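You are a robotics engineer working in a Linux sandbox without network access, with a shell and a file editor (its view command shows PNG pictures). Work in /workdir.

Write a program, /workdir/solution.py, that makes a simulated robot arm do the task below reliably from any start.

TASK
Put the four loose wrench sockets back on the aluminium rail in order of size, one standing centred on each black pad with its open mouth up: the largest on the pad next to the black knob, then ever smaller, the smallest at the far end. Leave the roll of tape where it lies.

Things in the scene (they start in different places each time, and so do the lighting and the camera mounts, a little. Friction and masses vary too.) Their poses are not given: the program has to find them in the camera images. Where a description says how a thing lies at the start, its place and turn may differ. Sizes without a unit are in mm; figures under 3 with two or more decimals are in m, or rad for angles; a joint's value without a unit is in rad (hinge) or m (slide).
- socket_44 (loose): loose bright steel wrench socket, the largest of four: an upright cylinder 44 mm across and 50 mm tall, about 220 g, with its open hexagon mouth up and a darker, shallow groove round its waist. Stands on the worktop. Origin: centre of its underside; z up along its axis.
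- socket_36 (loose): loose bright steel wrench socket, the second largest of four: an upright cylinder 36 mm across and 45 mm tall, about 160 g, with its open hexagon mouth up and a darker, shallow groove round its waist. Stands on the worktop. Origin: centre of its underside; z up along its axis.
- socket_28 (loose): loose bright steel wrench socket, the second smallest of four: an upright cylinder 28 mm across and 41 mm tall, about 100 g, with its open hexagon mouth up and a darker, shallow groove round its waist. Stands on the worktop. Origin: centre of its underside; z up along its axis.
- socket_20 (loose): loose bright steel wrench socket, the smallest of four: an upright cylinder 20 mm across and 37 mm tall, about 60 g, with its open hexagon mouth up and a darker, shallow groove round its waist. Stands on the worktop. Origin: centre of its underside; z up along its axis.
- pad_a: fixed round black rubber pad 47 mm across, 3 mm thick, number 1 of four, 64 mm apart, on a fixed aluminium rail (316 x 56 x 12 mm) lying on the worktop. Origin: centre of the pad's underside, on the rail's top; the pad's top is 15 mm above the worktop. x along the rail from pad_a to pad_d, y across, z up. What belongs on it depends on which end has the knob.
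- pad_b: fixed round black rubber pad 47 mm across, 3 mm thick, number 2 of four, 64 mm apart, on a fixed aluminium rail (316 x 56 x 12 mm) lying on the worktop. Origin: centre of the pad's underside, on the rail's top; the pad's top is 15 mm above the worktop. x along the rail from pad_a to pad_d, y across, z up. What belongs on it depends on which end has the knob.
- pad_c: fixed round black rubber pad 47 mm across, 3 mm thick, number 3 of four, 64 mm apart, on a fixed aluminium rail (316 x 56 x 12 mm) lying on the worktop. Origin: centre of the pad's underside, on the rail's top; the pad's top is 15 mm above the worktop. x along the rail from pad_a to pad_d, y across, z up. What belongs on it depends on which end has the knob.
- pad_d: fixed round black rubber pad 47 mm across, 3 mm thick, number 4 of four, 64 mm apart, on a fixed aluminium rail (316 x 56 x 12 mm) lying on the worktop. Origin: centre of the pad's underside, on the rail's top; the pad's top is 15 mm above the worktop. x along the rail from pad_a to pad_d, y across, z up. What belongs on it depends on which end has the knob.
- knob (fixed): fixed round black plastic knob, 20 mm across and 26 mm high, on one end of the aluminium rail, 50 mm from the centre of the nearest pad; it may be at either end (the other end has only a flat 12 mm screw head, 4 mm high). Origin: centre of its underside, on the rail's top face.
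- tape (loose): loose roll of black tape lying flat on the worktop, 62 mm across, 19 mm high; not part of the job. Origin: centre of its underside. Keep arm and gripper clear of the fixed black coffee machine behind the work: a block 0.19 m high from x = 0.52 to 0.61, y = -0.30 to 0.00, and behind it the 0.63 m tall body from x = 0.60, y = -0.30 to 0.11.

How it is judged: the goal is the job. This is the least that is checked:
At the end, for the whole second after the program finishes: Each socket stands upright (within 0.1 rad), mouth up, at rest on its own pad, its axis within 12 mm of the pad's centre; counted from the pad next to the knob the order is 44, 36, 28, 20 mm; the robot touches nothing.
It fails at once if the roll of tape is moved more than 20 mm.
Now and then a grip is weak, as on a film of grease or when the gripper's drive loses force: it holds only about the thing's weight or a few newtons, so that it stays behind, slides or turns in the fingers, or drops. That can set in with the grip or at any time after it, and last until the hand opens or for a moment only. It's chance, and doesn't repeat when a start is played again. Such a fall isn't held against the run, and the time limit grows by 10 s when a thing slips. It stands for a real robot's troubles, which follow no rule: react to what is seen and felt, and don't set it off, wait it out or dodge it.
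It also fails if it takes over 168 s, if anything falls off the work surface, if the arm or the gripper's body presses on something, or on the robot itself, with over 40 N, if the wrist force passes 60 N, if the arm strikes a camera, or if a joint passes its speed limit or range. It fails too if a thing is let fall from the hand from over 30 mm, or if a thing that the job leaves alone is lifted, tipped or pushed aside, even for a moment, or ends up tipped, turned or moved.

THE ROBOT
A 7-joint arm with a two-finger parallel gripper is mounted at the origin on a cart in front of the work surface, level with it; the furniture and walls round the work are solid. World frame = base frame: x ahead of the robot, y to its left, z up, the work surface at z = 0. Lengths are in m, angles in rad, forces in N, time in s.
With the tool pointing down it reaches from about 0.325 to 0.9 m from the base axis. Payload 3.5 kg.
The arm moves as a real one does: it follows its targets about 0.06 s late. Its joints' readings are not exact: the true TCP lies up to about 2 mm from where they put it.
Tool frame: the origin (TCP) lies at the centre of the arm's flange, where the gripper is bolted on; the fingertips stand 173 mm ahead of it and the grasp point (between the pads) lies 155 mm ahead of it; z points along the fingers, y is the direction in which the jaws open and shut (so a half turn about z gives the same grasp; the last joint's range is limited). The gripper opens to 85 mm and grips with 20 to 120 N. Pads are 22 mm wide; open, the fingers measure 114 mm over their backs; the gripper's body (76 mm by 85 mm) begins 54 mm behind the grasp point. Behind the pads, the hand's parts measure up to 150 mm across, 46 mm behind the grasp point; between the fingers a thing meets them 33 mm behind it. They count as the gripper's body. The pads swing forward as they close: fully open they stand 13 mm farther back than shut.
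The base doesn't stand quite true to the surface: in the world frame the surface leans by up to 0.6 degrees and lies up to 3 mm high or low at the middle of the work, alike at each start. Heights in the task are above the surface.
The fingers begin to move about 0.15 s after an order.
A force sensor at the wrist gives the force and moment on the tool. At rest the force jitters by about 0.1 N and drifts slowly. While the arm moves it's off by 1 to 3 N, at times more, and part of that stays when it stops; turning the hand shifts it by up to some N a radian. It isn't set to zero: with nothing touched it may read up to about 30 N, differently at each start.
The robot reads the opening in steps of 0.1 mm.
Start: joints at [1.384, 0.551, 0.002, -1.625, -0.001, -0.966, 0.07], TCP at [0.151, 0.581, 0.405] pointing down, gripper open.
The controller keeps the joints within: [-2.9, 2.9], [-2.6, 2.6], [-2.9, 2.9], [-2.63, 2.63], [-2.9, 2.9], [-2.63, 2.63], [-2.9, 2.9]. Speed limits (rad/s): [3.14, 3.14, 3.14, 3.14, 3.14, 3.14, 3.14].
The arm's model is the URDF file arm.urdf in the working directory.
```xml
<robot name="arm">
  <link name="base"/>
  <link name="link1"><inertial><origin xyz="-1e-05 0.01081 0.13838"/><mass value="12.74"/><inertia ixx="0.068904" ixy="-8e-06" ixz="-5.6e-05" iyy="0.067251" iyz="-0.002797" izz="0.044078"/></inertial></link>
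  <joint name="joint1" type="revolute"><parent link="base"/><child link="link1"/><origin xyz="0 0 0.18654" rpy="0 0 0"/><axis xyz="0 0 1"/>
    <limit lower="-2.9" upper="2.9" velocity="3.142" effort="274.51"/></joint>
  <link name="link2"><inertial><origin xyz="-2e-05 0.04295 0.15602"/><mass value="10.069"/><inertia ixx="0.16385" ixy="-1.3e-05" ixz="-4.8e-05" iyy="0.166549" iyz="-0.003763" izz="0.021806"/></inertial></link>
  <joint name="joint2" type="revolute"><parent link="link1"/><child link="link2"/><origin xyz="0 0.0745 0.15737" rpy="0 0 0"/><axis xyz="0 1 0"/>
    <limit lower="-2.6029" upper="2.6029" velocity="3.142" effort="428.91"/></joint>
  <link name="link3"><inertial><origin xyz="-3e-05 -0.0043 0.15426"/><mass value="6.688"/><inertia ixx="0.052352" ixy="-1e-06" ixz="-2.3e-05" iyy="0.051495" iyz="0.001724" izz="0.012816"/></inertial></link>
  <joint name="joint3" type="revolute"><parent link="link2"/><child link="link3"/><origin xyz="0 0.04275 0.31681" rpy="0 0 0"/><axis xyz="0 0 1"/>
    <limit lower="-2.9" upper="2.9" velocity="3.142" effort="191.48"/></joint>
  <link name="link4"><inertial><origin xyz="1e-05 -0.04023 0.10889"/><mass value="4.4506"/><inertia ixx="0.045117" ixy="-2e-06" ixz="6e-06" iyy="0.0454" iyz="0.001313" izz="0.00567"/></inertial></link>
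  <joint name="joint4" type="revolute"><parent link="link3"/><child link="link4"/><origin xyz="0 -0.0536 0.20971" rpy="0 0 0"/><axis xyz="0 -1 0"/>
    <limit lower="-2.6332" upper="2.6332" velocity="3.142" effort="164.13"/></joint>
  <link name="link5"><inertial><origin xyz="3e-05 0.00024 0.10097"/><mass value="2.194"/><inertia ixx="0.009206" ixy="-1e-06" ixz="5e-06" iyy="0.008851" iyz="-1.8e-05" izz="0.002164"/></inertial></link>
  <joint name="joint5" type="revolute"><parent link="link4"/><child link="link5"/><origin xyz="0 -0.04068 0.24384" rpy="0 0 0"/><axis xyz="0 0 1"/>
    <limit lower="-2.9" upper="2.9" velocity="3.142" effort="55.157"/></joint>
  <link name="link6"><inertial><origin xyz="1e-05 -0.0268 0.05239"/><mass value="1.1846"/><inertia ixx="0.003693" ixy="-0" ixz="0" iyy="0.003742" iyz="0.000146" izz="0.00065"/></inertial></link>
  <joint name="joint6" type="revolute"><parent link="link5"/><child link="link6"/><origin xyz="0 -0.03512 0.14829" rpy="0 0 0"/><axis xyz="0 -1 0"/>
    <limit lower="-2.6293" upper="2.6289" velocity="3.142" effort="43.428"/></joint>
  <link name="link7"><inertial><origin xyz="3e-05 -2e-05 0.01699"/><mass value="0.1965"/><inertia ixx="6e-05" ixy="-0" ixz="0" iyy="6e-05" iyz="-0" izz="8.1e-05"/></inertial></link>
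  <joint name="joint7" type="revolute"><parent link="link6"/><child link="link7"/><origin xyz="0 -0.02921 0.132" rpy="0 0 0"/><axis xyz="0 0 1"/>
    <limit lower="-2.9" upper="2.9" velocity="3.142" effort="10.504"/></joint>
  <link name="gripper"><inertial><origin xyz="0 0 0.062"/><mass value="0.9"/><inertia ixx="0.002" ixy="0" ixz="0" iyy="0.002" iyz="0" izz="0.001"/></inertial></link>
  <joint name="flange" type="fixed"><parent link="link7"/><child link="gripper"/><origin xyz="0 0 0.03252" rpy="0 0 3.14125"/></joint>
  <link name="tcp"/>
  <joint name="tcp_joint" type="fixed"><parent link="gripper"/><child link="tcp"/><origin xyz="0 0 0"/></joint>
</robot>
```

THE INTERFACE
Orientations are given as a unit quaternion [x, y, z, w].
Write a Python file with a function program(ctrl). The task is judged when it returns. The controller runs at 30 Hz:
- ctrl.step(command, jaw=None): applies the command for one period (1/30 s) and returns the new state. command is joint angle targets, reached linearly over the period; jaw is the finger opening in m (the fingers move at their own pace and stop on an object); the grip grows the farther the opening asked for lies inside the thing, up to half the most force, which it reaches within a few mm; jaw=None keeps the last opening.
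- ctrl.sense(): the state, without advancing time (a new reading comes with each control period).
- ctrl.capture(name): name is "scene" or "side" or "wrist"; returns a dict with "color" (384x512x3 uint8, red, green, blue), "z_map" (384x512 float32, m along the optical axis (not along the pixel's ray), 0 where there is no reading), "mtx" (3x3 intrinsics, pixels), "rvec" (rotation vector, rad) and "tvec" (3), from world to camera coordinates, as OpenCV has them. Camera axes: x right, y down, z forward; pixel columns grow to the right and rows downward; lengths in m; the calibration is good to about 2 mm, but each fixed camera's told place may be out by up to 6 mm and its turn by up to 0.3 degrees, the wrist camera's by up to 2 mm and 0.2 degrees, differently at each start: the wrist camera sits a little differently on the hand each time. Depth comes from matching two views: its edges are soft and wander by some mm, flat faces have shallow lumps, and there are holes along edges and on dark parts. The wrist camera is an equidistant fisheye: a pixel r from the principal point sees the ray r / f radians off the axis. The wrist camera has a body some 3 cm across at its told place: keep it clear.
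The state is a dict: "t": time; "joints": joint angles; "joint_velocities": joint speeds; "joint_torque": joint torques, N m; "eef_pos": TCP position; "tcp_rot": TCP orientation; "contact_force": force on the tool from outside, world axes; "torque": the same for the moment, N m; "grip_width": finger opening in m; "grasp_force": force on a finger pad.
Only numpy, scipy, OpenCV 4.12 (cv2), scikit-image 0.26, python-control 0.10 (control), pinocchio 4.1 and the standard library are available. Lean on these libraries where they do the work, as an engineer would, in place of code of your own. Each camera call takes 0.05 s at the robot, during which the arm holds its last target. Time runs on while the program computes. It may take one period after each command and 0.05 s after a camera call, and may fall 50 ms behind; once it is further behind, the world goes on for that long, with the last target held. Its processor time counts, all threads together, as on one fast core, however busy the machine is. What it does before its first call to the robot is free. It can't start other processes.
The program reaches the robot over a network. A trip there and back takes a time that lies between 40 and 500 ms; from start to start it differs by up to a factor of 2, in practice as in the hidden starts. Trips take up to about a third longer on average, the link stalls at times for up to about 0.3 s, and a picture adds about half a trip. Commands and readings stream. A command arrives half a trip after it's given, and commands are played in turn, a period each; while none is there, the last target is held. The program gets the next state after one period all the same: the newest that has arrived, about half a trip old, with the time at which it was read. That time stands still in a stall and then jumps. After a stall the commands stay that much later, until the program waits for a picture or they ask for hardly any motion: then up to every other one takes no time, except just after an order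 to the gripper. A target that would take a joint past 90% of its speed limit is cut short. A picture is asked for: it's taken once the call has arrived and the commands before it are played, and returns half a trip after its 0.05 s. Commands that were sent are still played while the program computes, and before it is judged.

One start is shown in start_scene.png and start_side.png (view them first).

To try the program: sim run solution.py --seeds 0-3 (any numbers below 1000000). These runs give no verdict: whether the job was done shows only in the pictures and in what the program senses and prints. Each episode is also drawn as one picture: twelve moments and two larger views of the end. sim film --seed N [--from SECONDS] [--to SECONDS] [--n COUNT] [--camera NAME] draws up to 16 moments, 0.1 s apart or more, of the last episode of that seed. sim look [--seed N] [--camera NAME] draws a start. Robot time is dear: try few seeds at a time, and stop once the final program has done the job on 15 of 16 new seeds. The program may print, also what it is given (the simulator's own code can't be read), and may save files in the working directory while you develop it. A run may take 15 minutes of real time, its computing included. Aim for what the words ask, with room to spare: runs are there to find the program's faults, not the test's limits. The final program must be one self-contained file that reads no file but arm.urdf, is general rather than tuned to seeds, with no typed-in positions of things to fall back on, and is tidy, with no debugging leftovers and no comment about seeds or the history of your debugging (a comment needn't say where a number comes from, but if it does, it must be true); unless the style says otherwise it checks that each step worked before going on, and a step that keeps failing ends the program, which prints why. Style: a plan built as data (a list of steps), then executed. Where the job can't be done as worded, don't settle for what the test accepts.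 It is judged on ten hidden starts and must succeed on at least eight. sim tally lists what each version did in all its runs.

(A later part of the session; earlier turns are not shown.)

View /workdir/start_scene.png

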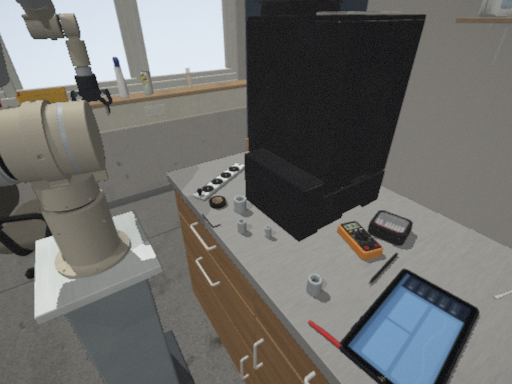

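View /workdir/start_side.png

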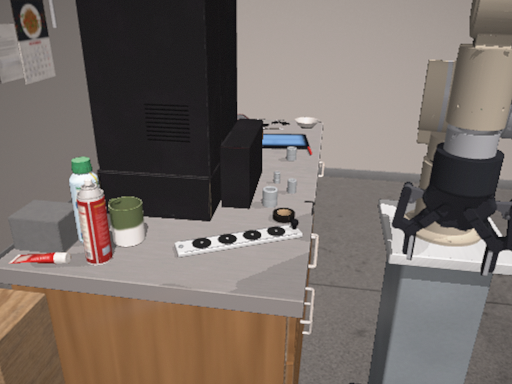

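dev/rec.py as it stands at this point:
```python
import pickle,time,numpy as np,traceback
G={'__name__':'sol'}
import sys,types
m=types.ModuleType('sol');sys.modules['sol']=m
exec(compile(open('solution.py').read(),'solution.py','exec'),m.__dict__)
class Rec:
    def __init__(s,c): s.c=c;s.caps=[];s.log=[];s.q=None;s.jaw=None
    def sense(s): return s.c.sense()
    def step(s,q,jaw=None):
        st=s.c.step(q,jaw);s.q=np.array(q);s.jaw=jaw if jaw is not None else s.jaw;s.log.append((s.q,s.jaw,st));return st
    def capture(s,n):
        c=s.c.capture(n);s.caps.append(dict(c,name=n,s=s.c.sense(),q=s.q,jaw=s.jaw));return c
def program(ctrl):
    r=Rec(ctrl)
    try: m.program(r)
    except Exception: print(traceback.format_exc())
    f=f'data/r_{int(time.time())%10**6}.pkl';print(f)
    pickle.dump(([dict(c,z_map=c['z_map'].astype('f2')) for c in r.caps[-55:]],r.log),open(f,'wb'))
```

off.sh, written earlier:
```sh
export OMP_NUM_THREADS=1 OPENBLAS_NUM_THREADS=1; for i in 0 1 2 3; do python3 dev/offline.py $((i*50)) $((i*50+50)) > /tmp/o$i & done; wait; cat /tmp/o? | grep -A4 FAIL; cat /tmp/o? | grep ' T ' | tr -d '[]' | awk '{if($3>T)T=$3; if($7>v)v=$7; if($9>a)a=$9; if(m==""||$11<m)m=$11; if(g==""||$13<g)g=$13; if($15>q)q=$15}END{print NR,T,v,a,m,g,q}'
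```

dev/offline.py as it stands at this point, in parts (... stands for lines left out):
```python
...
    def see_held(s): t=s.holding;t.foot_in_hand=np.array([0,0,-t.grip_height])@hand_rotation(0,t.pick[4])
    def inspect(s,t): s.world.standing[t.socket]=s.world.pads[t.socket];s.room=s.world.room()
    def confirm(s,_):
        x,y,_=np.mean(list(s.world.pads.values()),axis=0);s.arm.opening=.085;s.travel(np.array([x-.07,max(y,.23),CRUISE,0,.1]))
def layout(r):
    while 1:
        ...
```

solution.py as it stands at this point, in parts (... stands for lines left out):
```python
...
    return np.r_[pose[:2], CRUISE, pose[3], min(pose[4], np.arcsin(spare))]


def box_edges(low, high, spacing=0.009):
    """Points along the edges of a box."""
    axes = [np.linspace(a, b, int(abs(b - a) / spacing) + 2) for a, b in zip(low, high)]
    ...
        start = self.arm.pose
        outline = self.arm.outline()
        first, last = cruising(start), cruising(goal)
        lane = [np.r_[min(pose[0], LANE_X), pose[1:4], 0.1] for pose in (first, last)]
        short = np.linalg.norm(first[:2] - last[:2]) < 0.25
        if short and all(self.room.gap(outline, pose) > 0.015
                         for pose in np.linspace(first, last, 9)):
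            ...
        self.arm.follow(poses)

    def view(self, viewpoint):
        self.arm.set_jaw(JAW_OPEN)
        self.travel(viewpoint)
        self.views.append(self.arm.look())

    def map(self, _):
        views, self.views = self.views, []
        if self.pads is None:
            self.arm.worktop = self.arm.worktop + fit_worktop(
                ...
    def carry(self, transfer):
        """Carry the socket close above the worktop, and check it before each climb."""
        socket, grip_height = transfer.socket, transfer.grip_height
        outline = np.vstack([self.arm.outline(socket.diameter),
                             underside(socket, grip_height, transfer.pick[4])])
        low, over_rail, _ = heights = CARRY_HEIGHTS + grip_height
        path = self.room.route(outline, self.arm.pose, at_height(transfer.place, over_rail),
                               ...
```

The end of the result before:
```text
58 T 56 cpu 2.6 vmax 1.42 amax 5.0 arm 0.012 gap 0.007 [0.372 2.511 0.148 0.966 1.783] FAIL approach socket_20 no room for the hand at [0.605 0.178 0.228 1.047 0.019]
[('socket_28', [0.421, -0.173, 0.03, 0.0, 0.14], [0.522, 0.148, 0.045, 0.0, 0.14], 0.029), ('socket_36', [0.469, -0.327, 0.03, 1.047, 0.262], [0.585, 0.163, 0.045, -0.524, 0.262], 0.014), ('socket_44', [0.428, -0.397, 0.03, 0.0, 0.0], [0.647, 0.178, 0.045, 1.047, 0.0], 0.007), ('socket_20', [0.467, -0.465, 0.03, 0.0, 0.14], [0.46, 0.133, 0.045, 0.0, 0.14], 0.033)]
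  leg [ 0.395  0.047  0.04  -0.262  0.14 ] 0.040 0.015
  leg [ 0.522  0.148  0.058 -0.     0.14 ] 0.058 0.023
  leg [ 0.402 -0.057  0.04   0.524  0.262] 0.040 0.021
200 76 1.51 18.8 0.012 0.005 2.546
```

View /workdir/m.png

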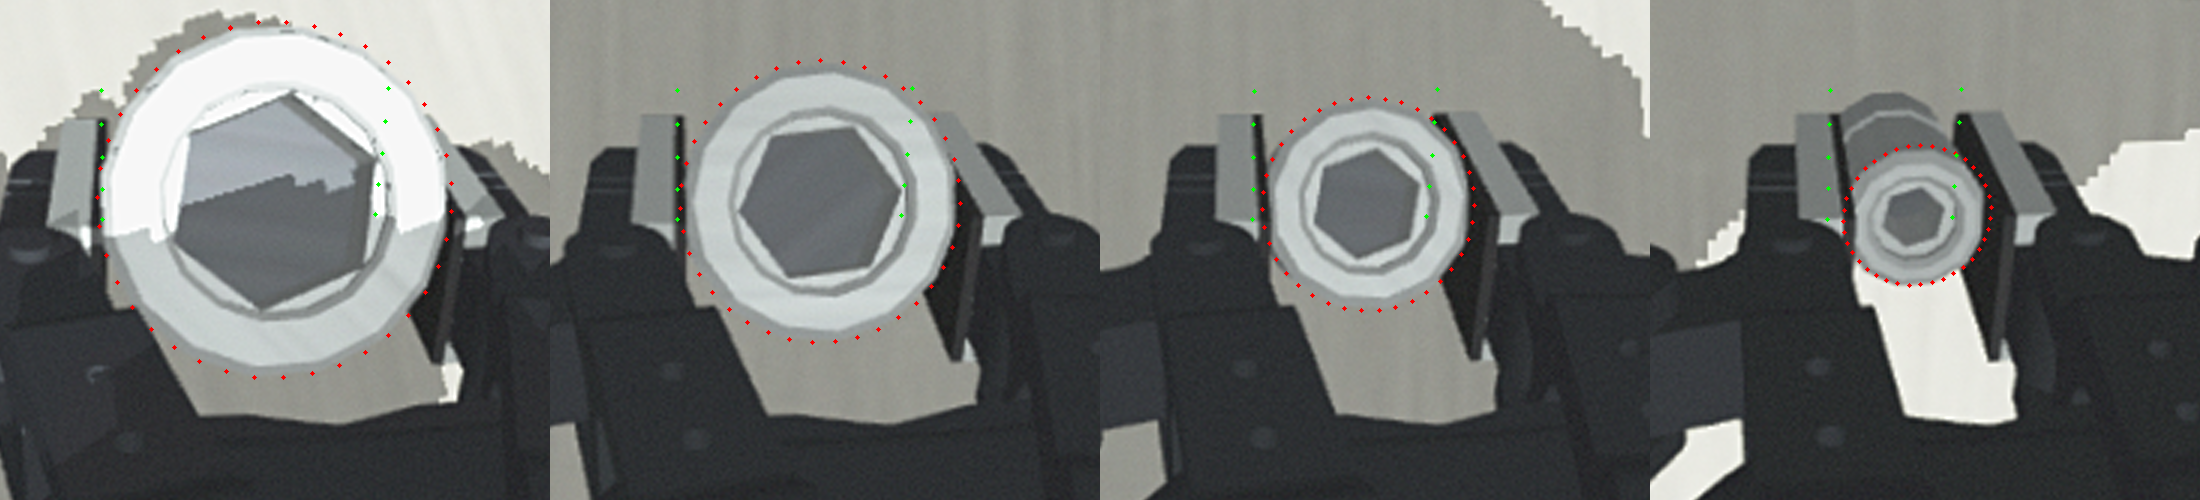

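```bash
cd /workdir; python3 - <<'E'
s=open('solution.py').read()
def rep(a,b):
    global s
    assert s.count(a)==1,(s.count(a),a)
    s=s.replace(a,b)
rep('''        lane = [np.r_[min(pose[0], LANE_X), pose[1:4], 0.1] for pose in (first, last)]
''','''        lane = [*into_lane(first), *into_lane(last)[::-1]]
''')
rep('''def box_edges(''','''def into_lane(pose):
    """Two waypoints to the lane: back from beside the machine, then with the hand upright."""
    return [cruising(np.r_[min(pose[0], LANE_X + 0.07), pose[1:]]),
            np.r_[min(pose[0], LANE_X), pose[1:4], 0.1]]


def box_edges(''')
rep('''        self.arm.set_jaw(JAW_OPEN)
        self.travel(viewpoint)
''','''        self.travel(viewpoint)
        if self.arm.opening < JAW_OPEN:
            self.arm.set_jaw(JAW_OPEN)
            self.arm.await_jaw()
''')
rep("self.arm.outline(socket.diameter),\n","self.arm.outline(socket.diameter + JAW_PLAY),\n")
open('solution.py','w').write(s)
E
sed -i 's/s.arm.opening=.085;s.travel/s.travel/' dev/offline.py
bash dev/off.sh; sim run dev/rec.py --seeds 9 | grep -v 'in hand'; sim run dev/rec.py --seeds 30-32| grep -v 'in hand'
```

```text
200 76 1.51 18.9 0.012 0.005 2.546
seed 9: ran (99.17 s, 1.97 s of it while the program computed)
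  peaks (forces smoothed over 0.04 s; joint_speed as a share of its limit): {'wrist_N': 11.6, 'joint_speed': 0.47}
  printed:
    10.4 map the worktop
    [('socket_20', [0.432, -0.011, 0.03, -0.524, 0.262], [0.468, 0.092, 0.045, 0.0, 0.262], 0.021), ('socket_36', [0.385, -0.205, 0.03, 0.524, 0.384], [0.581, 0.152, 0.045, -0.524, 0.384], 0.021), ('socket_28', [0.459, -0.313, 0.03, 0.0, 0.384], [0.524, 0.122, 0.045, 0.0, 0.384], 0.021), ('socket_44', [0.511, -0.441, 0.047, 0.0, 0.489], [0.637, 0.182, 0.062, -0.524, 0.489], 0.009)]
    10.4 approach socket_20
      leg [0.461 0.02  0.04  0.087 0.262] 0.040 0.017
      leg [0.468 0.092 0.058 0.    0.262] 0.058 0.019
    socket_20 is on its pad, 0.3 mm off centre
    26.4 approach socket_36
      leg [0.466 0.006 0.04  0.175 0.384] 0.040 0.017
      leg [ 0.581  0.152  0.058 -0.524  0.384] 0.058 0.015
    socket_36 is on its pad, 0.6 mm off centre
    45.9 approach socket_28
      leg [0.461 0.007 0.04  0.    0.384] 0.040 0.019
      leg [ 0.524  0.122  0.058 -0.     0.384] 0.058 0.013
    socket_28 is on its pad, 0.4 mm off centre
    65.7 approach socket_44
      leg [ 0.411 -0.011  0.057 -0.785  0.489] 0.057 0.021
      leg [ 0.421  0.246  0.057 -0.087  0.489] 0.075 0.017
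      leg [0.581 0.242 0.057 0.175 0.489] 0.075 0.018
      leg [ 0.637  0.182  0.075 -0.524  0.489] 0.075 0.013
    socket_44 is on its pad, 0.5 mm off centre
    Done: all four sockets stand on their pads.
    data/r_220671.pkl
seed 9 drawn, picture: /workdir/pics/film_14_9.png
1 run
seed 30: ran (98.46 s, 2.25 s of it while the program computed)
  peaks (forces smoothed over 0.04 s; joint_speed as a share of its limit): {'wrist_N': 14.08, 'joint_speed': 0.42}
  printed:
    10.1 map the worktop
    [('socket_20', [0.491, 0.057, 0.03, -0.524, 0.262], [0.419, 0.218, 0.045, 0.0, 0.262], 0.023), ('socket_36', [0.451, -0.124, 0.03, 0.0, 0.384], [0.537, 0.267, 0.045, 0.0, 0.384], 0.027), ('socket_44', [0.398, -0.258, 0.03, 0.0, 0.14], [0.596, 0.292, 0.045, 0.0, 0.14], 0.016), ('socket_28', [0.518, -0.415, 0.03, 0.0, 0.262], [0.478, 0.242, 0.045, 0.0, 0.262], 0.026)]
    10.1 approach socket_20
      leg [ 0.464  0.158  0.04  -0.087  0.262] 0.040 0.025
      leg [ 0.419  0.218  0.058 -0.     0.262] 0.058 0.027
    socket_20 is on its pad, 0.4 mm off centre
    26.2 approach socket_36
      leg [ 0.547  0.187  0.04  -0.     0.384] 0.040 0.027
      leg [0.537 0.267 0.058 0.    0.384] 0.058 0.027
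    socket_36 is on its pad, 0.0 mm off centre
    43.8 approach socket_44
      leg [ 0.591  0.203  0.04  -0.175  0.14 ] 0.040 0.019
      leg [0.596 0.292 0.058 0.    0.14 ] 0.058 0.016
    socket_44 is on its pad, 1.3 mm off centre
    64.6 approach socket_28
    grip (socket_28) failed at 72.1 s: the grip has weakened to 4.9 N
    72.1 free_hand the hand
    [('socket_28', [0.518, -0.416, 0.03, 0.0, 0.262], [0.478, 0.242, 0.045, 0.0, 0.262], 0.026)]
    76.0 approach socket_28
      leg [0.477 0.164 0.04  0.087 0.262] 0.040 0.015
      leg [ 0.478  0.242  0.058 -0.     0.262] 0.058 0.023
    socket_28 is on its pad, 0.2 mm off centre
    Done: all four sockets stand on their pads.
    data/r_220811.pkl
seed 31: ran (99.49 s, 2.62 s of it while the program computed)
  peaks (forces smoothed over 0.04 s; joint_speed as a share of its limit): {'wrist_N': 10.36, 'joint_speed': 0.47}
  printed:
    10.4 map the worktop
    [('socket_44', [0.46, -0.044, 0.03, 0.262, 0.384], [0.619, 0.213, 0.045, 0.0, 0.384], 0.018), ('socket_36', [0.422, -0.219, 0.03, 0.0, 0.14], [0.558, 0.192, 0.045, 0.0, 0.14], 0.021), ('socket_20', [0.465, -0.268, 0.03, 0.0, 0.489], [0.438, 0.149, 0.045, 0.0, 0.489], 0.027), ('socket_28', [0.453, -0.456, 0.03, 0.0, 0.14], [0.498, 0.17, 0.045, 0.0, 0.14], 0.027)]
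    10.4 approach socket_44
      leg [ 0.522  0.097  0.04  -0.262  0.384] 0.040 0.021
      leg [ 0.619  0.213  0.058 -0.     0.384] 0.058 0.018
    socket_44 is on its pad, 0.4 mm off centre
    27.8 approach socket_36
      leg [ 0.502  0.092  0.04  -0.175  0.14 ] 0.040 0.019
      leg [ 0.558  0.192  0.058 -0.     0.14 ] 0.058 0.021
    socket_36 is on its pad, 0.6 mm off centre
    46.5 approach socket_20
      leg [ 0.462  0.082  0.04  -0.262  0.489] 0.040 0.023
      leg [0.438 0.149 0.058 0.    0.489] 0.058 0.025
    socket_20 is on its pad, 0.3 mm off centre
    66.2 approach socket_28
    grip (socket_28) failed at 73.0 s: the grip has weakened to 4.0 N
    73.0 free_hand the hand
    [('socket_28', [0.453, -0.458, 0.03, 0.0, 0.14], [0.498, 0.17, 0.045, 0.0, 0.14], 0.027)]
    77.0 approach socket_28
      leg [0.492 0.092 0.04  0.175 0.14 ] 0.040 0.016
      leg [0.498 0.17  0.058 0.    0.14 ] 0.058 0.021
    socket_28 is on its pad, 0.4 mm off centre
    Done: all four sockets stand on their pads.
    data/r_220813.pkl
seed 32: ran (90.05 s, 1.88 s of it while the program computed)
  peaks (forces smoothed over 0.04 s; joint_speed as a share of its limit): {'wrist_N': 11.91, 'joint_speed': 0.42}
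  printed:
    10.5 map the worktop
    [('socket_28', [0.436, 0.037, 0.03, 0.0, 0.14], [0.459, 0.205, 0.045, 0.0, 0.14], 0.025), ('socket_44', [0.457, -0.118, 0.03, 0.0, 0.384], [0.583, 0.238, 0.045, 0.0, 0.384], 0.017), ('socket_36', [0.445, -0.275, 0.03, 0.524, 0.262], [0.521, 0.222, 0.045, 0.0, 0.262], 0.023), ('socket_20', [0.456, -0.406, 0.03, 0.0, 0.14], [0.397, 0.189, 0.045, 0.0, 0.14], 0.033)]
    10.5 approach socket_28
      leg [ 0.462  0.128  0.04  -0.     0.14 ] 0.040 0.025
      leg [0.459 0.205 0.058 0.    0.14 ] 0.058 0.028
    socket_28 is on its pad, 0.2 mm off centre
    26.4 approach socket_44
      leg [ 0.562  0.153  0.04  -0.     0.384] 0.040 0.021
      leg [0.583 0.238 0.058 0.    0.384] 0.058 0.017
    socket_44 is on its pad, 0.2 mm off centre
    44.6 approach socket_36
      leg [0.522 0.146 0.04  0.    0.262] 0.040 0.023
      leg [0.521 0.222 0.058 0.    0.262] 0.058 0.023
    socket_36 is on its pad, 0.3 mm off centre
    65.3 approach socket_20
      leg [ 0.432  0.124  0.04  -0.     0.14 ] 0.040 0.022
      leg [0.397 0.189 0.058 0.    0.14 ] 0.058 0.023
    socket_20 is on its pad, 0.5 mm off centre
    Done: all four sockets stand on their pads.
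    data/r_220794.pkl
seed 30 drawn, picture: /workdir/pics/film_17_30.png
seed 31 drawn, picture: /workdir/pics/film_17_31.png
seed 32 drawn, picture: /workdir/pics/film_17_32.png
3 run
```

View /workdir/pics/film_14_9.png

```bash
cd /workdir; cat solution.py
```

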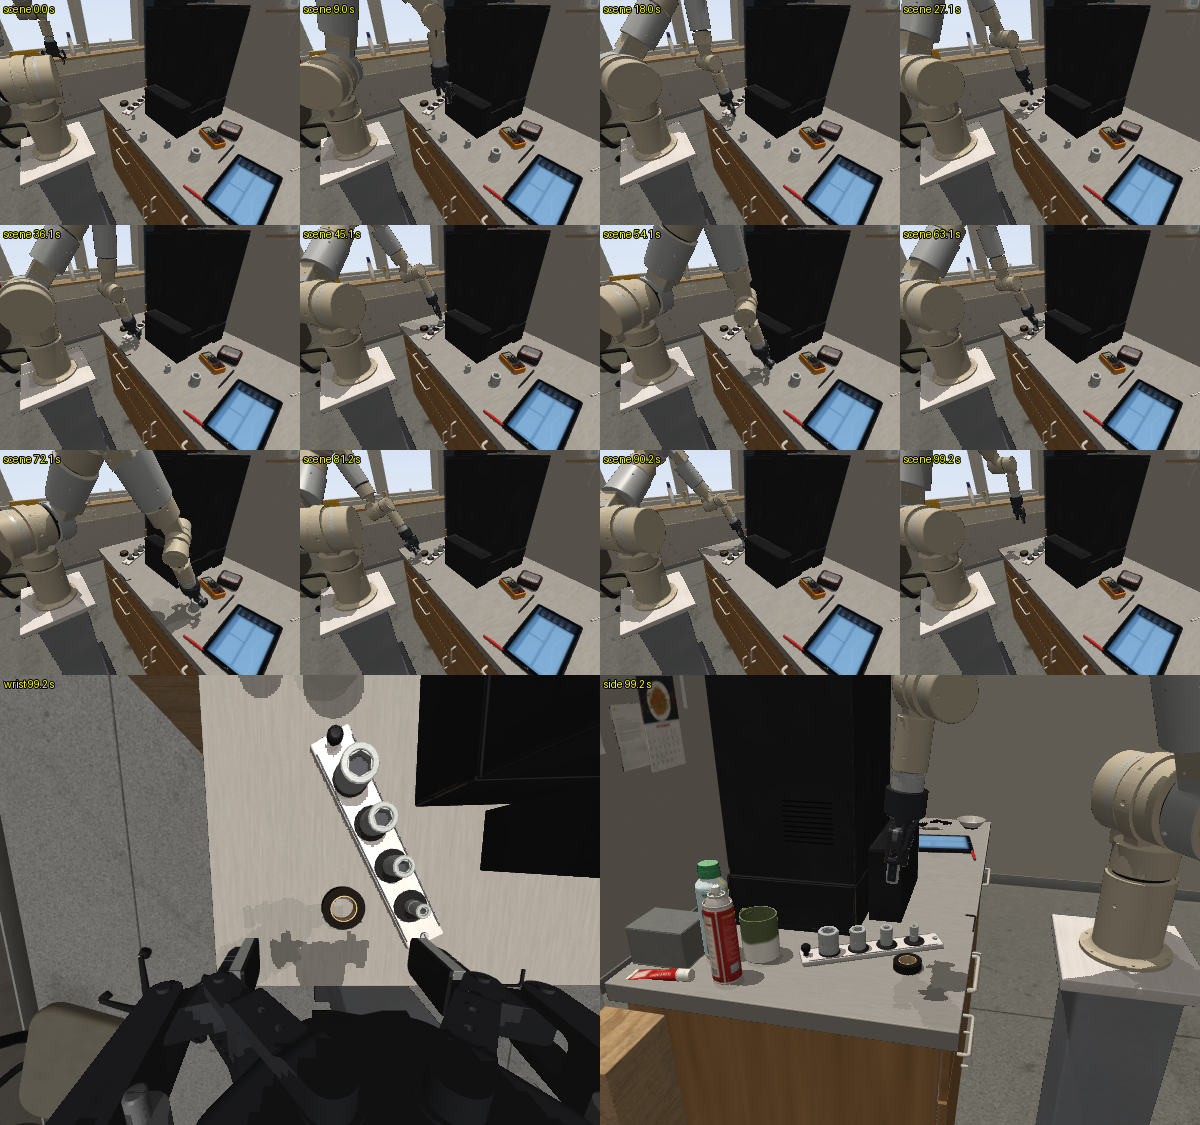

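```text
"""Stand four wrench sockets on the pads of a rail, the largest next to the knob.

The wrist camera surveys the worktop, a plan (a list of steps) is built from what
it saw, and the plan is executed with a check after each step.  After a failed step
the hand is freed, the worktop is surveyed again and the rest is planned anew.

A hand pose is [x, y, z, yaw, lean].  x, y, z is the grasp point, z above the
worktop.  yaw is the heading of the hand's camera side.  lean tips the hand back
about the jaw axis, which keeps it off the coffee machine and leaves the finger
pads flat against an upright socket.
"""
import itertools
from collections import Counter, namedtuple
from dataclasses import dataclass, replace
from functools import cache

import cv2
import numpy as np
import pinocchio as pin
from scipy import ndimage
from scipy.spatial.transform import Rotation
from skimage.feature import peak_local_max
from skimage.graph import route_through_array

# The things (m).
Socket = namedtuple("Socket", "name diameter height")
SOCKETS = (Socket("socket_44", 0.044, 0.050), Socket("socket_36", 0.036, 0.045),
           Socket("socket_28", 0.028, 0.041), Socket("socket_20", 0.020, 0.037))
PAD_DIAMETER, PAD_PITCH, PAD_TOP = 0.047, 0.064, 0.015
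KNOB_DIAMETER, KNOB_OFFSET, KNOB_TOP = 0.020, 0.050, 0.038
MACHINE = (((0.515, -0.30), (0.61, 0.00), 0.19),      # near corner, far corner, height
           ((0.60, -0.30), (0.90, 0.11), 0.63))

# The robot.
PERIOD = 1 / 30
GRASP_REACH = 0.155             # flange to grasp point
WRIST_REACH = 0.320             # wrist axis to grasp point
SHOULDER = np.array([0.0, 0.0, 0.344])
TIGHTEST_FOLD = 0.295           # least distance from shoulder to wrist
JAW_OPEN = 0.085
EDGE_BLUR = 0.007               # angle by which soft depth edges narrow a top face

# The way of working.
DEEP_GRIP = 0.030               # grasp point above a socket's underside
SHALLOW_GRIP = 0.003            # grasp point below its rim, where the fingertips need room
JAW_PLAY, JAW_SQUEEZE = 0.013, 0.008
CARRY_HEIGHTS = np.array([0.010, 0.028, 0.076])       # of the socket's underside
CARRY_COSTS = np.array([1, 4, 16])                    # per length of route at those heights
HOVER, CRUISE = 0.12, 0.23      # heights of the grasp point for close looks and travel
LANE_X = MACHINE[1][0][0] - 0.17                      # travel lane before the machine
YAWS = np.radians(np.arange(-60, 61, 15))
LEANS = np.radians([0, 8, 15, 22, 28])
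LEAST_GAP, PLANNED_GAP, AMPLE_GAP = 0.002, 0.004, 0.022
TRAVEL_SPEED, NEAR_SPEED, CARRY_SPEED = 0.30, 0.08, 0.11
JOINT_SPEED = 1.5
BUMP_FORCE, TOUCH_FORCE, LEAST_GRIP = 18.0, 5.0, 45.0
CENTRED = 0.005
ATTEMPTS = 3
VIEWPOINTS = np.array([[0.54, 0.23, CRUISE, 0.2, 0.15], [0.41, 0.20, CRUISE, 0.0, 0.10],
                       [0.40, 0.00, CRUISE, 0.0, 0.10], [0.40, -0.19, CRUISE, 0.0, 0.10],
                       [0.43, -0.39, CRUISE, 0.0, 0.15]])


class StepFailed(Exception):
    """A step did not work; the message says why."""


class Slipped(StepFailed):
    """The grip on a socket gave way."""


# ---------------------------------------------------------------- geometry

def hand_rotation(yaw, lean):
    return Rotation.from_euler("ZYX", [yaw, -lean, np.pi]).as_matrix()


def at_height(pose, z):
    return np.r_[pose[:2], z, pose[3:]]


def cruising(pose):
    """The pose at travel height, leaning no more than keeps the wrist away from the base."""
    spare = np.clip((np.hypot(*pose[:2]) - 0.37) / WRIST_REACH, 0, 1)
    return np.r_[pose[:2], CRUISE, pose[3], min(pose[4], np.arcsin(spare))]


def into_lane(pose):
    """Two waypoints to the lane: back from beside the machine, then with the hand upright."""
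    return [cruising(np.r_[min(pose[0], LANE_X + 0.07), pose[1:]]),
            np.r_[min(pose[0], LANE_X), pose[1:4], 0.1]]


def box_edges(low, high, spacing=0.009):
    """Points along the edges of a box."""
    axes = [np.linspace(a, b, int(abs(b - a) / spacing) + 2) for a, b in zip(low, high)]
    grid = np.stack(np.meshgrid(*axes), -1).reshape(-1, 3)
    return grid[(np.isclose(grid, low) | np.isclose(grid, high)).sum(1) >= 2]


def hand_outline(opening, camera):
    """Points that bound the hand, in tool axes from the grasp point."""
    jaw = opening / 2
    tip = 0.018 - 0.013 * (opening / JAW_OPEN) ** 3
    finger = np.vstack([
        box_edges((-0.011, jaw, tip - 0.032), (0.011, jaw + 0.015, tip)),
        box_edges((-0.014, jaw, tip - 0.043), (0.014, jaw + 0.024, tip - 0.032)),
        box_edges((-0.020, jaw, -0.055), (0.020, jaw + 0.033, tip - 0.043)),
        box_edges((-0.020, 0.043, -0.100), (0.020, 0.072, -0.055))])
    body = box_edges((-0.040, -0.043, -0.155), (0.040, 0.043, -0.054))
    last_link = box_edges((-0.036, -0.036, -0.280), (0.036, 0.036, -0.155), 0.02)
    return np.vstack([finger, finger * [1, -1, 1], body, last_link,
                      box_edges(camera - 0.017, camera + 0.017)])


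def underside(socket, depth, lean):
    """Points round a held socket's underside, that deep below the grasp point, in tool axes."""
    turn = np.linspace(0, 2 * np.pi, 16, endpoint=False)
    ring = np.c_[np.cos(turn), np.sin(turn), 0 * turn] * socket.diameter / 2
    return (ring - [0, 0, depth]) @ hand_rotation(0, lean)


def timed(waypoints, speed):
    """Poses, one per period, along a polyline, with rounded corners and soft ends."""
    waypoints = np.array(waypoints)
    lengths = np.linalg.norm(np.diff(waypoints, axis=0) * [1, 1, 1, 0.2, 0.3], axis=1)
    times = np.r_[0, np.cumsum(lengths / speed + 1e-6)]
    ramp = 5 if speed <= CARRY_SPEED else 9
    clock = np.arange(-ramp, times[-1] / PERIOD + ramp + 1) * PERIOD
    poses = np.column_stack([np.interp(clock, times, column) for column in waypoints.T])
    for _ in range(2):
        poses = ndimage.uniform_filter1d(poses, ramp, axis=0, mode="nearest")
    return poses


# ---------------------------------------------------------------- free space

class Room:
    """How far the hand is from the things, judged on a height map of the worktop."""

    CELL = 0.002
    ORIGIN = np.array([0.0, -0.85])
    SHAPE = (450, 750)
    LEVELS = np.r_[np.arange(0.004, 0.07, 0.004), 0.08, 0.1, 0.13, 0.16, 0.195, 0.3]

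    def __init__(self, fixed, standing):
        heights = fixed.copy()
        for socket, foot in standing.items():
            self.draw_disc(heights, foot, socket.diameter, foot[2] + socket.height)
        self.distance = self.CELL * np.stack([
            cv2.distanceTransform(np.uint8(heights <= level), cv2.DIST_L2, 5)
            for level in self.LEVELS]) - self.CELL / 2

    @classmethod
    def cell(cls, xy):
        return np.rint((np.asarray(xy)[..., :2] - cls.ORIGIN) / cls.CELL).astype(int)

    @classmethod
    def draw_disc(cls, heights, centre, diameter, height):
        row, column = cls.cell(centre).tolist()
        cv2.circle(heights, (column, row), round(diameter / 2 / cls.CELL), float(height), -1)

    def gaps(self, outline, spots, z, yaw, lean):
        """The sideways gap round hand and wrist with the grasp point at each of the spots."""
        rotation = hand_rotation(yaw, lean)
        points = outline @ rotation.T
        levels = np.searchsorted(self.LEVELS[1:], z + points[:, 2] - 0.003)
        stride = np.array([self.SHAPE[1], 1])
        offsets = np.unique(levels * np.prod(self.SHAPE)
                            + np.rint(points[:, :2] / self.CELL).astype(int) @ stride)
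        hand = self.distance.take((self.cell(spots) @ stride)[:, None] + offsets, mode="clip")

        # The wrist's housing lies along its axis, to the left of the arm's plane.
        wrist = np.c_[spots, np.full(len(spots), z)] - WRIST_REACH * rotation[:, 2]
        left = np.cross(wrist - SHOULDER, rotation[:, 2])
        left /= np.linalg.norm(left, axis=1, keepdims=True)
        housing = np.min([self.distance[-1].take(self.cell(wrist + s * left) @ stride, mode="clip")
                          for s in (0.0, 0.05, 0.105)], axis=0) - 0.06
        # The links' sideways offsets fold the elbow tighter when that plane tips to the right.
        fold = (np.linalg.norm(wrist - SHOULDER, axis=1) - TIGHTEST_FOLD
                - 0.14 * np.maximum(left[:, 2], 0))
        return np.min([hand.min(1), housing, fold], axis=0)

    def gap(self, outline, pose):
        return self.gaps(outline, pose[None, :2], *pose[2:])[0]

    def require_clear(self, outline, poses):
        for pose in poses[::2]:
            if self.gap(outline, pose) < LEAST_GAP:
                raise StepFailed(f"no room for the hand at {pose.round(3)}")

    def route(self, outline, start, goal, heights, front_edge):
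        """Waypoints for a held socket that keep it low and well clear of things."""
        pitch = 0.01
        xs = np.arange(min(front_edge + 0.05, start[0], goal[0]),
                       max(start[0], goal[0]) + 2 * pitch, pitch)
        ys = np.arange(min(start[1], goal[1]) - 0.04, max(start[1], goal[1]) + 0.07, pitch)
        yaws = YAWS[(YAWS > min(start[3], goal[3], 0) - 0.3)
                    & (YAWS < max(start[3], goal[3], 0) + 0.3)]
        axes = (xs, ys, heights, yaws)
        spots = np.array(list(itertools.product(xs, ys)))
        gaps = np.column_stack([self.gaps(outline, spots, z, yaw, goal[4])
                                for z, yaw in itertools.product(*axes[2:])])
        gaps = gaps.reshape([len(axis) for axis in axes])
        ends = [[np.argmin(abs(axis - value)) for axis, value in zip(axes, pose)]
                for pose in (start, goal)]
        for berth in (0.008, 0.013, 0.020):     # wider, if smoothing cuts a corner too close
            cost = (CARRY_COSTS[:, None] + 20 * crowding(gaps) + 100 * (gaps < berth)
                    + 1000 * (gaps < PLANNED_GAP))
            cells = np.array(route_through_array(cost, *ends)[0])
            path = np.column_stack([axis[i] for axis, i in zip(axes, cells.T)]
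                                   + [np.full(len(cells), goal[4])])
            path[:, 2] = ndimage.maximum_filter1d(path[:, 2], 3)
            path = np.vstack([start, path[1:-1], goal])
            sideways = [0, 1, 3]
            path[1:-1, sideways] = ndimage.uniform_filter1d(path, 3, axis=0)[1:-1, sideways]
            if all(self.gap(outline, pose) >= PLANNED_GAP - 0.001
                   for pose in timed(path, CARRY_SPEED)[::2]):
                break
        return path


def crowding(gap):
    """0 for an ample gap, rising to 1 at contact."""
    return np.maximum(1 - gap / AMPLE_GAP, 0) ** 2


# ---------------------------------------------------------------- seeing

class View:
    """A wrist camera picture as points: x and y in the world, z above the worktop."""

    def __init__(self, shot, worktop):
        self.shot = shot
        self.grey = cv2.cvtColor(shot["color"], cv2.COLOR_RGB2GRAY)
        self.rotation = cv2.Rodrigues(np.asarray(shot["rvec"], float))[0]
        self.origin = -self.rotation.T @ shot["tvec"]
        self.eye = self.origin - [0, 0, worktop @ [*self.origin[:2], 1]]
        self.worktop = worktop
        depth = cv2.medianBlur(shot["z_map"], 3)
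        rows, columns = np.indices(depth.shape)
        slant = (np.dstack([columns, rows]) - shot["mtx"][:2, 2]) / shot["mtx"][0, 0]
        angle = np.linalg.norm(slant, axis=2, keepdims=True) + 1e-9
        rays = np.dstack([slant * np.tan(angle) / angle, np.ones_like(depth)])
        self.points = (rays * depth[..., None]) @ self.rotation + self.origin
        self.points[..., 2] -= self.points[..., :2] @ worktop[:2] + worktop[2]
        self.valid = depth > 0
        self.fingers = cv2.dilate(np.uint8(self.valid & (depth < 0.15)), np.ones((11, 11))) > 0
        relief = cv2.morphologyEx(depth, cv2.MORPH_GRADIENT, np.ones((3, 3)))
        self.smooth = self.valid & (relief < 0.005)

    def pixels(self, points):
        """Where points show in the picture (column, row)."""
        world = np.array(points, float)
        world[..., 2] += world[..., :2] @ self.worktop[:2] + self.worktop[2]
        local = (world - self.origin) @ self.rotation.T
        radius = np.linalg.norm(local[..., :2], axis=-1, keepdims=True) + 1e-9
        slant = local[..., :2] / radius * np.arctan2(radius, local[..., 2:])
        return np.float32(slant * self.shot["mtx"][0, 0] + self.shot["mtx"][:2, 2])

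    def surfaces(self):
        """The trustworthy points, without the fingers and the blur along edges."""
        return self.points[self.smooth & ~self.fingers]


def fit_worktop(points):
    """The worktop's plane (a, b, c), z = a x + b y + c, from points in the world."""
    plane = np.zeros(3)
    terms = np.c_[points[:, :2], np.ones(len(points))]
    for band in (0.008, 0.004, 0.002):
        near = abs(points[:, 2] - terms @ plane) < band
        plane = np.linalg.lstsq(terms[near], points[near, 2], rcond=None)[0]
    return plane


def find_pads(views):
    """The four pad centres, from the knob's end on."""
    cell, reach = 0.001, 27
    disc = np.hypot(*np.mgrid[-reach:reach + 1, -reach:reach + 1]) * cell
    template = np.float32(np.clip((disc - PAD_DIAMETER / 2) / cell + 0.5, 0, 1))
    sightings = []
    for view in views:
        raised = view.surfaces()
        raised = raised[abs(raised[:, 2] - PAD_TOP) < 0.002]
        if len(raised) < 2000:
            continue
        low, high = np.percentile(raised[:, :2], [2, 98], axis=0) + [[-0.04], [0.04]]
        grid = np.mgrid[low[0]:high[0]:cell, low[1]:high[1]:cell].transpose(1, 2, 0)
        pixels = view.pixels(np.dstack([grid, np.full(grid.shape[:2], PAD_TOP)]))
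        shade = cv2.remap(np.log(np.float32(view.grey) + 10), pixels, None, cv2.INTER_LINEAR)
        level = view.valid & ~view.fingers & (abs(view.points[..., 2] - PAD_TOP) < 0.004)
        level = cv2.remap(np.float32(level), pixels, None, cv2.INTER_NEAREST)
        match = cv2.matchTemplate(shade, template, cv2.TM_CCOEFF_NORMED)
        cover = cv2.matchTemplate(level, 1 - template, cv2.TM_CCORR) / (1 - template).sum()
        for peak in peak_local_max(match * (cover > 0.9), min_distance=20, threshold_abs=0.7,
                                   exclude_border=False):
            sightings.append((grid[tuple(peak + reach)], view.eye))
    pads = np.array([spot for spot, _ in best_sightings(sightings)])
    if len(pads) != 4:
        raise StepFailed(f"{len(pads)} pads seen instead of 4")
    centre = pads.mean(0)
    along = np.linalg.svd(pads - centre)[2][0]
    row = centre + np.outer((np.arange(4) - 1.5) * PAD_PITCH, along)
    if abs(row - pads[np.argsort(pads @ along)]).max() > 0.004:
        raise StepFailed("the pads seen are not evenly spaced in a row")

    points = np.vstack([view.points[view.valid & ~view.fingers] for view in views])
    tall = points[abs(points[:, 2] - KNOB_TOP) < 0.008, :2]
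    votes = [np.sum(np.linalg.norm(tall - end, axis=1) < KNOB_DIAMETER / 2)
             for end in (knob_beside(row), knob_beside(row[::-1]))]
    if max(votes) < 30 + 3 * min(votes):
        raise StepFailed("the knob is not seen at one end of the rail")
< truncated lines 313-516 >
...enumerate(track):
            self.command(joints)
            if np.linalg.norm(self.state["contact_force"] - unloaded) > BUMP_FORCE:
                for earlier in track[i::-1][:round(self.delay / PERIOD) + 8]:
                    self.command(earlier)
                raise StepFailed("the hand bumped into something")
            if watch:
                watch()

    def move_to(self, pose, speed):
        self.follow(timed([self.pose, pose], speed))

    def lower_until_touch(self, expected):
        """Creep down to a little below the expected height; True if a touch ended it.

        The pace suits the link's delay, and is slower still near that height.
        """
        self.settle()
        self.wait(self.delay)
        unloaded = self.state["contact_force"][2]
        pose = self.pose
        while pose[2] > expected - 0.004:
            overshoot = 0.002 if pose[2] > expected + 0.002 else 0.0008
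            read_at = self.state["t"]
            self.command(self.solve(pose, self.joints))
            if self.state["contact_force"][2] - unloaded > TOUCH_FORCE:
                self.command(self.solve(at_height(pose, pose[2] + overshoot / 2), self.joints))
                return True
            if self.state["t"] > read_at:       # stand still while the link stalls
                pose[2] -= overshoot * PERIOD / self.delay
        return False

    def set_jaw(self, opening):
        """Order an opening without waiting for it."""
        self.opening = opening
        self.state = self.ctrl.step(self.joints, opening)

    def await_jaw(self):
        """Wait until the fingers have stopped, on their target or on a thing."""
        self.wait(self.delay + 0.2)
        widths = {}
        for _ in range(round(3.0 / PERIOD)):
            self.command(self.joints)
            widths[self.state["t"]] = self.state["grip_width"]
            if len(widths) >= 5 and np.ptp(list(widths.values())[-5:]) < 0.0003:
                return
        raise StepFailed("the fingers do not come to rest")

    def look(self):
        """Take a wrist picture, which also shows the link's delay and the camera's mounting."""
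        self.wait(0.2)
        asked = self.state["t"]
        shot = self.ctrl.capture("wrist")
        self.state = self.ctrl.sense()
        view = View(shot, self.worktop)
        self.picture_times.append(self.state["t"] - asked)
        self.delay = np.median(self.picture_times) + 0.1
        flange = Rotation.from_quat(self.state["tcp_rot"]).as_matrix()
        self.camera_offsets.append((view.origin - self.state["eef_pos"]) @ flange)
        self.camera = np.median(self.camera_offsets, axis=0) - [0, 0, GRASP_REACH]
        return view


# ---------------------------------------------------------------- planning

Step = namedtuple("Step", "action subject")


@dataclass
class Transfer:
    """One socket's trip: the hand's poses at both ends, and how it sits in the hand."""
    socket: Socket
    grip_height: float
    pick: np.ndarray
    place: np.ndarray
    gap: float
    width: float = None
    foot_in_hand: np.ndarray = None

    def __str__(self):
        return self.socket.name


SURVEY = [Step("view", viewpoint) for viewpoint in VIEWPOINTS] + [Step("map", "the worktop")]
TRANSFER_ACTIONS = ("approach", "descend", "grip", "lift", "carry", "set_down", "release",
                    "inspect")


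def choose_transfer(arm, world, socket):
    """The grip, lean and two yaws that leave the most room at both ends of a socket's trip."""
    room = world.room(without=socket)
    hand = arm.outline(socket.diameter + JAW_PLAY)
    options = []
    for grip_height, lean in itertools.product((DEEP_GRIP, socket.height - SHALLOW_GRIP), LEANS):
        outline = np.vstack([hand, underside(socket, grip_height - CARRY_HEIGHTS[0], lean)])
        awkwardness = 0.3 * (lean - 0.15) ** 2 + 0.1 * (grip_height > DEEP_GRIP)
        ends = []
        for foot in (world.standing[socket], world.pads[socket]):
            poses = [np.r_[foot + [0, 0, grip_height], yaw, lean] for yaw in YAWS]
            gaps = np.array([room.gap(outline, pose) for pose in poses])
            costs = crowding(gaps) + 5 * (gaps < PLANNED_GAP) + 0.05 * YAWS ** 2 + awkwardness
            best = np.argmin(costs)
            ends.append((costs[best], poses[best], gaps[best]))
        costs, poses, gaps = zip(*ends)
        options.append((sum(costs), Transfer(socket, grip_height, *poses, min(gaps))))
    return min(options, key=lambda option: option[0])[1]


def plan_transfers(arm, world):
    """Steps for all sockets not yet home: if there is room, those nearest the rail first."""
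    @cache
    def transfer(socket, moved):
        standing = world.standing | {other: world.pads[other] for other in moved}
        return choose_transfer(arm, replace(world, standing=standing), socket)

    rail = np.mean(list(world.pads.values()), axis=0)
    waiting = sorted((socket for socket in SOCKETS if not world.is_home(socket)),
                     key=lambda socket: abs(world.standing[socket][1] - rail[1]))
    for order in itertools.permutations(waiting):
        trips = [(socket, frozenset(order[:i])) for i, socket in enumerate(order)]
        if all(transfer(*trip).gap >= PLANNED_GAP for trip in trips):
            print([(str(transfer(*t)), transfer(*t).pick.round(3).tolist(), transfer(*t).place.round(3).tolist(), float(round(transfer(*t).gap, 3))) for t in trips])  # DBG
            return [Step(action, transfer(*trip)) for trip in trips
                    for action in TRANSFER_ACTIONS] + [Step("confirm", "the rail")]
    raise StepFailed("in no order is there room to move all the sockets")


# ---------------------------------------------------------------- executing

class Job:
    """The plan's actions.  Each checks its result, and may return steps to add to the plan."""

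    def __init__(self, arm):
        self.arm = arm
        self.room = Room(machine_heights(), {})
        self.world = None
        self.pads = None
        self.views = []
        self.holding = None

    def travel(self, goal):
        """Move the empty hand: up, along the lane before the machine if need be, and down."""
        start = self.arm.pose
        outline = self.arm.outline()
        first, last = cruising(start), cruising(goal)
        lane = [*into_lane(first), *into_lane(last)[::-1]]
        short = np.linalg.norm(first[:2] - last[:2]) < 0.25
        if short and all(self.room.gap(outline, pose) > 0.015
                         for pose in np.linspace(first, last, 9)):
            lane = []
        poses = timed([start, first, *lane, last, goal], TRAVEL_SPEED)
        self.room.require_clear(outline, poses[poses[:, 2] > HOVER - 0.01])
        self.arm.follow(poses)

    def view(self, viewpoint):
        self.travel(viewpoint)
        if self.arm.opening < JAW_OPEN:
            self.arm.set_jaw(JAW_OPEN)
            self.arm.await_jaw()
        self.views.append(self.arm.look())

    def map(self, _):
        views, self.views = self.views, []
        if self.pads is None:
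            self.arm.worktop = self.arm.worktop + fit_worktop(
                np.vstack([view.surfaces()[::7] for view in views]))
            views = [View(view.shot, self.arm.worktop) for view in views]
            self.pads = find_pads(views)
        self.world = build_world(views, self.pads)
        self.room = self.world.room()
        return plan_transfers(self.arm, self.world)

    def locate(self, socket):
        """Update a socket's place from a close look."""
        foot = find_sockets([self.arm.look()]).get(socket)
        if foot is None:
            raise StepFailed(f"{socket.name} is not seen standing mouth up")
        self.world.standing[socket] = foot
        return foot

    def approach(self, transfer):
        self.arm.set_jaw(transfer.socket.diameter + JAW_PLAY)
        self.travel(at_height(transfer.pick, HOVER))
        foot = self.locate(transfer.socket)
        transfer.pick[:2] = foot[:2]

    def descend(self, transfer):
        self.room = self.world.room(without=transfer.socket)
        poses = timed([self.arm.pose, at_height(transfer.pick, HOVER - 0.02), transfer.pick],
                      NEAR_SPEED)
        self.room.require_clear(self.arm.outline(), poses)
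        self.arm.follow(poses)
        self.arm.settle()

    def grip(self, transfer):
        self.holding = transfer
        self.arm.set_jaw(transfer.socket.diameter - JAW_SQUEEZE)
        self.arm.await_jaw()
        transfer.width = self.arm.state["grip_width"]
        if abs(transfer.width - transfer.socket.diameter) > 0.004:
            raise StepFailed(f"the fingers stopped {transfer.width * 1000:.1f} mm apart")
        self.feel_held()

    def feel_held(self, may_stop=True):
        """Check the fingers' readings.  A weak grip is only a fault where the hand may stop."""
        width, force = self.arm.state["grip_width"], self.arm.state["grasp_force"]
        if width < self.holding.width - 0.004:
            raise Slipped("the socket has left the fingers")
        if may_stop and force < LEAST_GRIP:
            raise Slipped(f"the grip has weakened to {force:.1f} N")

    def see_held(self):
        """Check that the socket still sits upright in the hand where it was gripped."""
        view = self.arm.look()
        rotation = hand_rotation(*self.arm.pose[3:])
        grasp_point = view.eye - rotation @ self.arm.camera
        held = find_held(view, self.holding.socket, grasp_point, rotation)
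        if held is None:
            raise Slipped("the socket is not seen upright in the hand")
        foot, axis = held
        self.holding.foot_in_hand = (foot - grasp_point) @ rotation
        sag = grasp_point[2] - self.holding.grip_height - foot[2]
        tilt = np.arccos(axis[2])
        print("  in hand", (foot - grasp_point).round(4), "tilt %.3f %.4f %.1f" % (tilt, self.arm.state["grip_width"], self.arm.state["grasp_force"]))  # DBG
        if sag > 0.0035 or tilt > 0.08:
            raise Slipped(f"the socket has slid {sag * 1000:.0f} mm and turned {tilt:.2f} rad")
        self.feel_held()

    def lift(self, transfer):
        heights = CARRY_HEIGHTS + transfer.grip_height
        self.arm.move_to(at_height(transfer.pick, heights[heights > transfer.pick[2]][0]),
                         NEAR_SPEED)
        self.see_held()

    def carry(self, transfer):
        """Carry the socket close above the worktop, and check it before each climb."""
        socket, grip_height = transfer.socket, transfer.grip_height
        outline = np.vstack([self.arm.outline(socket.diameter + JAW_PLAY),
                             underside(socket, grip_height, transfer.pick[4])])
        low, over_rail, _ = heights = CARRY_HEIGHTS + grip_height
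        path = self.room.route(outline, self.arm.pose, at_height(transfer.place, over_rail),
                               heights, self.world.front_edge)
        is_low = path[:, 2] < low + 0.002
        climbs = [i for i in range(3, len(path) - 1) if is_low[i] and not is_low[i + 1]]
        legs = [timed(path[first:last + 1], CARRY_SPEED)
                for first, last in itertools.pairwise([0, *climbs, len(path) - 1])]
        self.room.require_clear(outline, np.vstack(legs))
        for poses in legs:
            print("  leg", poses[-1].round(3), "%.3f %.3f" % (poses[:, 2].max(), min(self.room.gap(outline, p) for p in poses[::2])))  # DBG
            self.arm.follow(poses, lambda: self.feel_held(may_stop=self.arm.pose[2] < low + 0.001))
            self.see_held()

    def set_down(self, transfer):
        pad = self.world.pads[transfer.socket]
        transfer.place[:3] = pad - hand_rotation(*transfer.place[3:]) @ transfer.foot_in_hand
        self.arm.move_to(at_height(transfer.place, self.arm.pose[2]), NEAR_SPEED)
        if not self.arm.lower_until_touch(transfer.place[2]):
            raise Slipped("the pad was not felt")

    def release(self, transfer):
        self.arm.set_jaw(transfer.socket.diameter + JAW_PLAY)
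        self.arm.await_jaw()
        if self.arm.state["grip_width"] < transfer.socket.diameter + JAW_PLAY / 2:
            raise StepFailed("the fingers did not open")
        self.holding = None
        self.rise()

    def rise(self):
        pose = self.arm.pose
        if pose[2] < HOVER - 0.005:
            self.arm.move_to(at_height(pose, HOVER), 1.5 * NEAR_SPEED)

    def inspect(self, transfer):
        foot = self.locate(transfer.socket)
        self.room = self.world.room()
        miss = np.linalg.norm(foot - self.world.pads[transfer.socket])
        if miss >= CENTRED:
            raise StepFailed(f"it stands {miss * 1000:.0f} mm from its pad's centre")
        print(f"{transfer} is on its pad, {miss * 1000:.1f} mm off centre")

    def confirm(self, _):
        """A last look at the whole rail."""
        x, y, _ = np.mean(list(self.world.pads.values()), axis=0)
        self.view(np.array([x - 0.07, max(y, VIEWPOINTS[0, 1]), CRUISE, 0.0, 0.1]))
        seen = find_sockets([self.views.pop()])
        self.world.standing.update(seen)
        astray = [s.name for s in SOCKETS if s not in seen or not self.world.is_home(s)]
        if astray:
            raise StepFailed(f"not seen in place: {', '.join(astray)}")

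    def free_hand(self, _):
        """Lower whatever is still in the fingers onto what lies beneath, let go and rise."""
        self.views = []
        self.arm.settle()
        if self.holding:
            if self.arm.state["grip_width"] > self.holding.socket.diameter - JAW_SQUEEZE + 0.002:
                row, column = Room.cell(self.arm.pose)
                beneath = self.world.fixed[row - 5:row + 6, column - 5:column + 6].max()
                self.arm.lower_until_touch(beneath + self.holding.grip_height)
                self.release(self.holding)
            self.holding = None
        self.rise()

    def find_again(self, transfer):
        """Look for a socket where the hand let it go, and plan the rest."""
        self.locate(transfer.socket)
        self.room = self.world.room()
        return plan_transfers(self.arm, self.world)


def program(ctrl):
    job = Job(Arm(ctrl))
    plan = list(SURVEY)
    failures = Counter()
    while plan:
        action, subject = plan.pop(0)
        if action in ("approach", "map", "free_hand"): print(f"{job.arm.state['t']:.1f} {action} {subject}")  # DBG
        try:
            plan += getattr(job, action)(subject) or []
        except StepFailed as reason:
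            step = f"{action} ({subject})"
            failures[step] += 1
            print(f"{step} failed at {job.arm.state['t']:.1f} s: {reason}")
            if failures[step] == ATTEMPTS:
                print(f"Giving up: {step} has failed {ATTEMPTS} times.")
                return
            look = [Step("find_again", subject)] if isinstance(reason, Slipped) else SURVEY
            plan = [Step("free_hand", "the hand"), *look]
    print("Done: all four sockets stand on their pads.")
```

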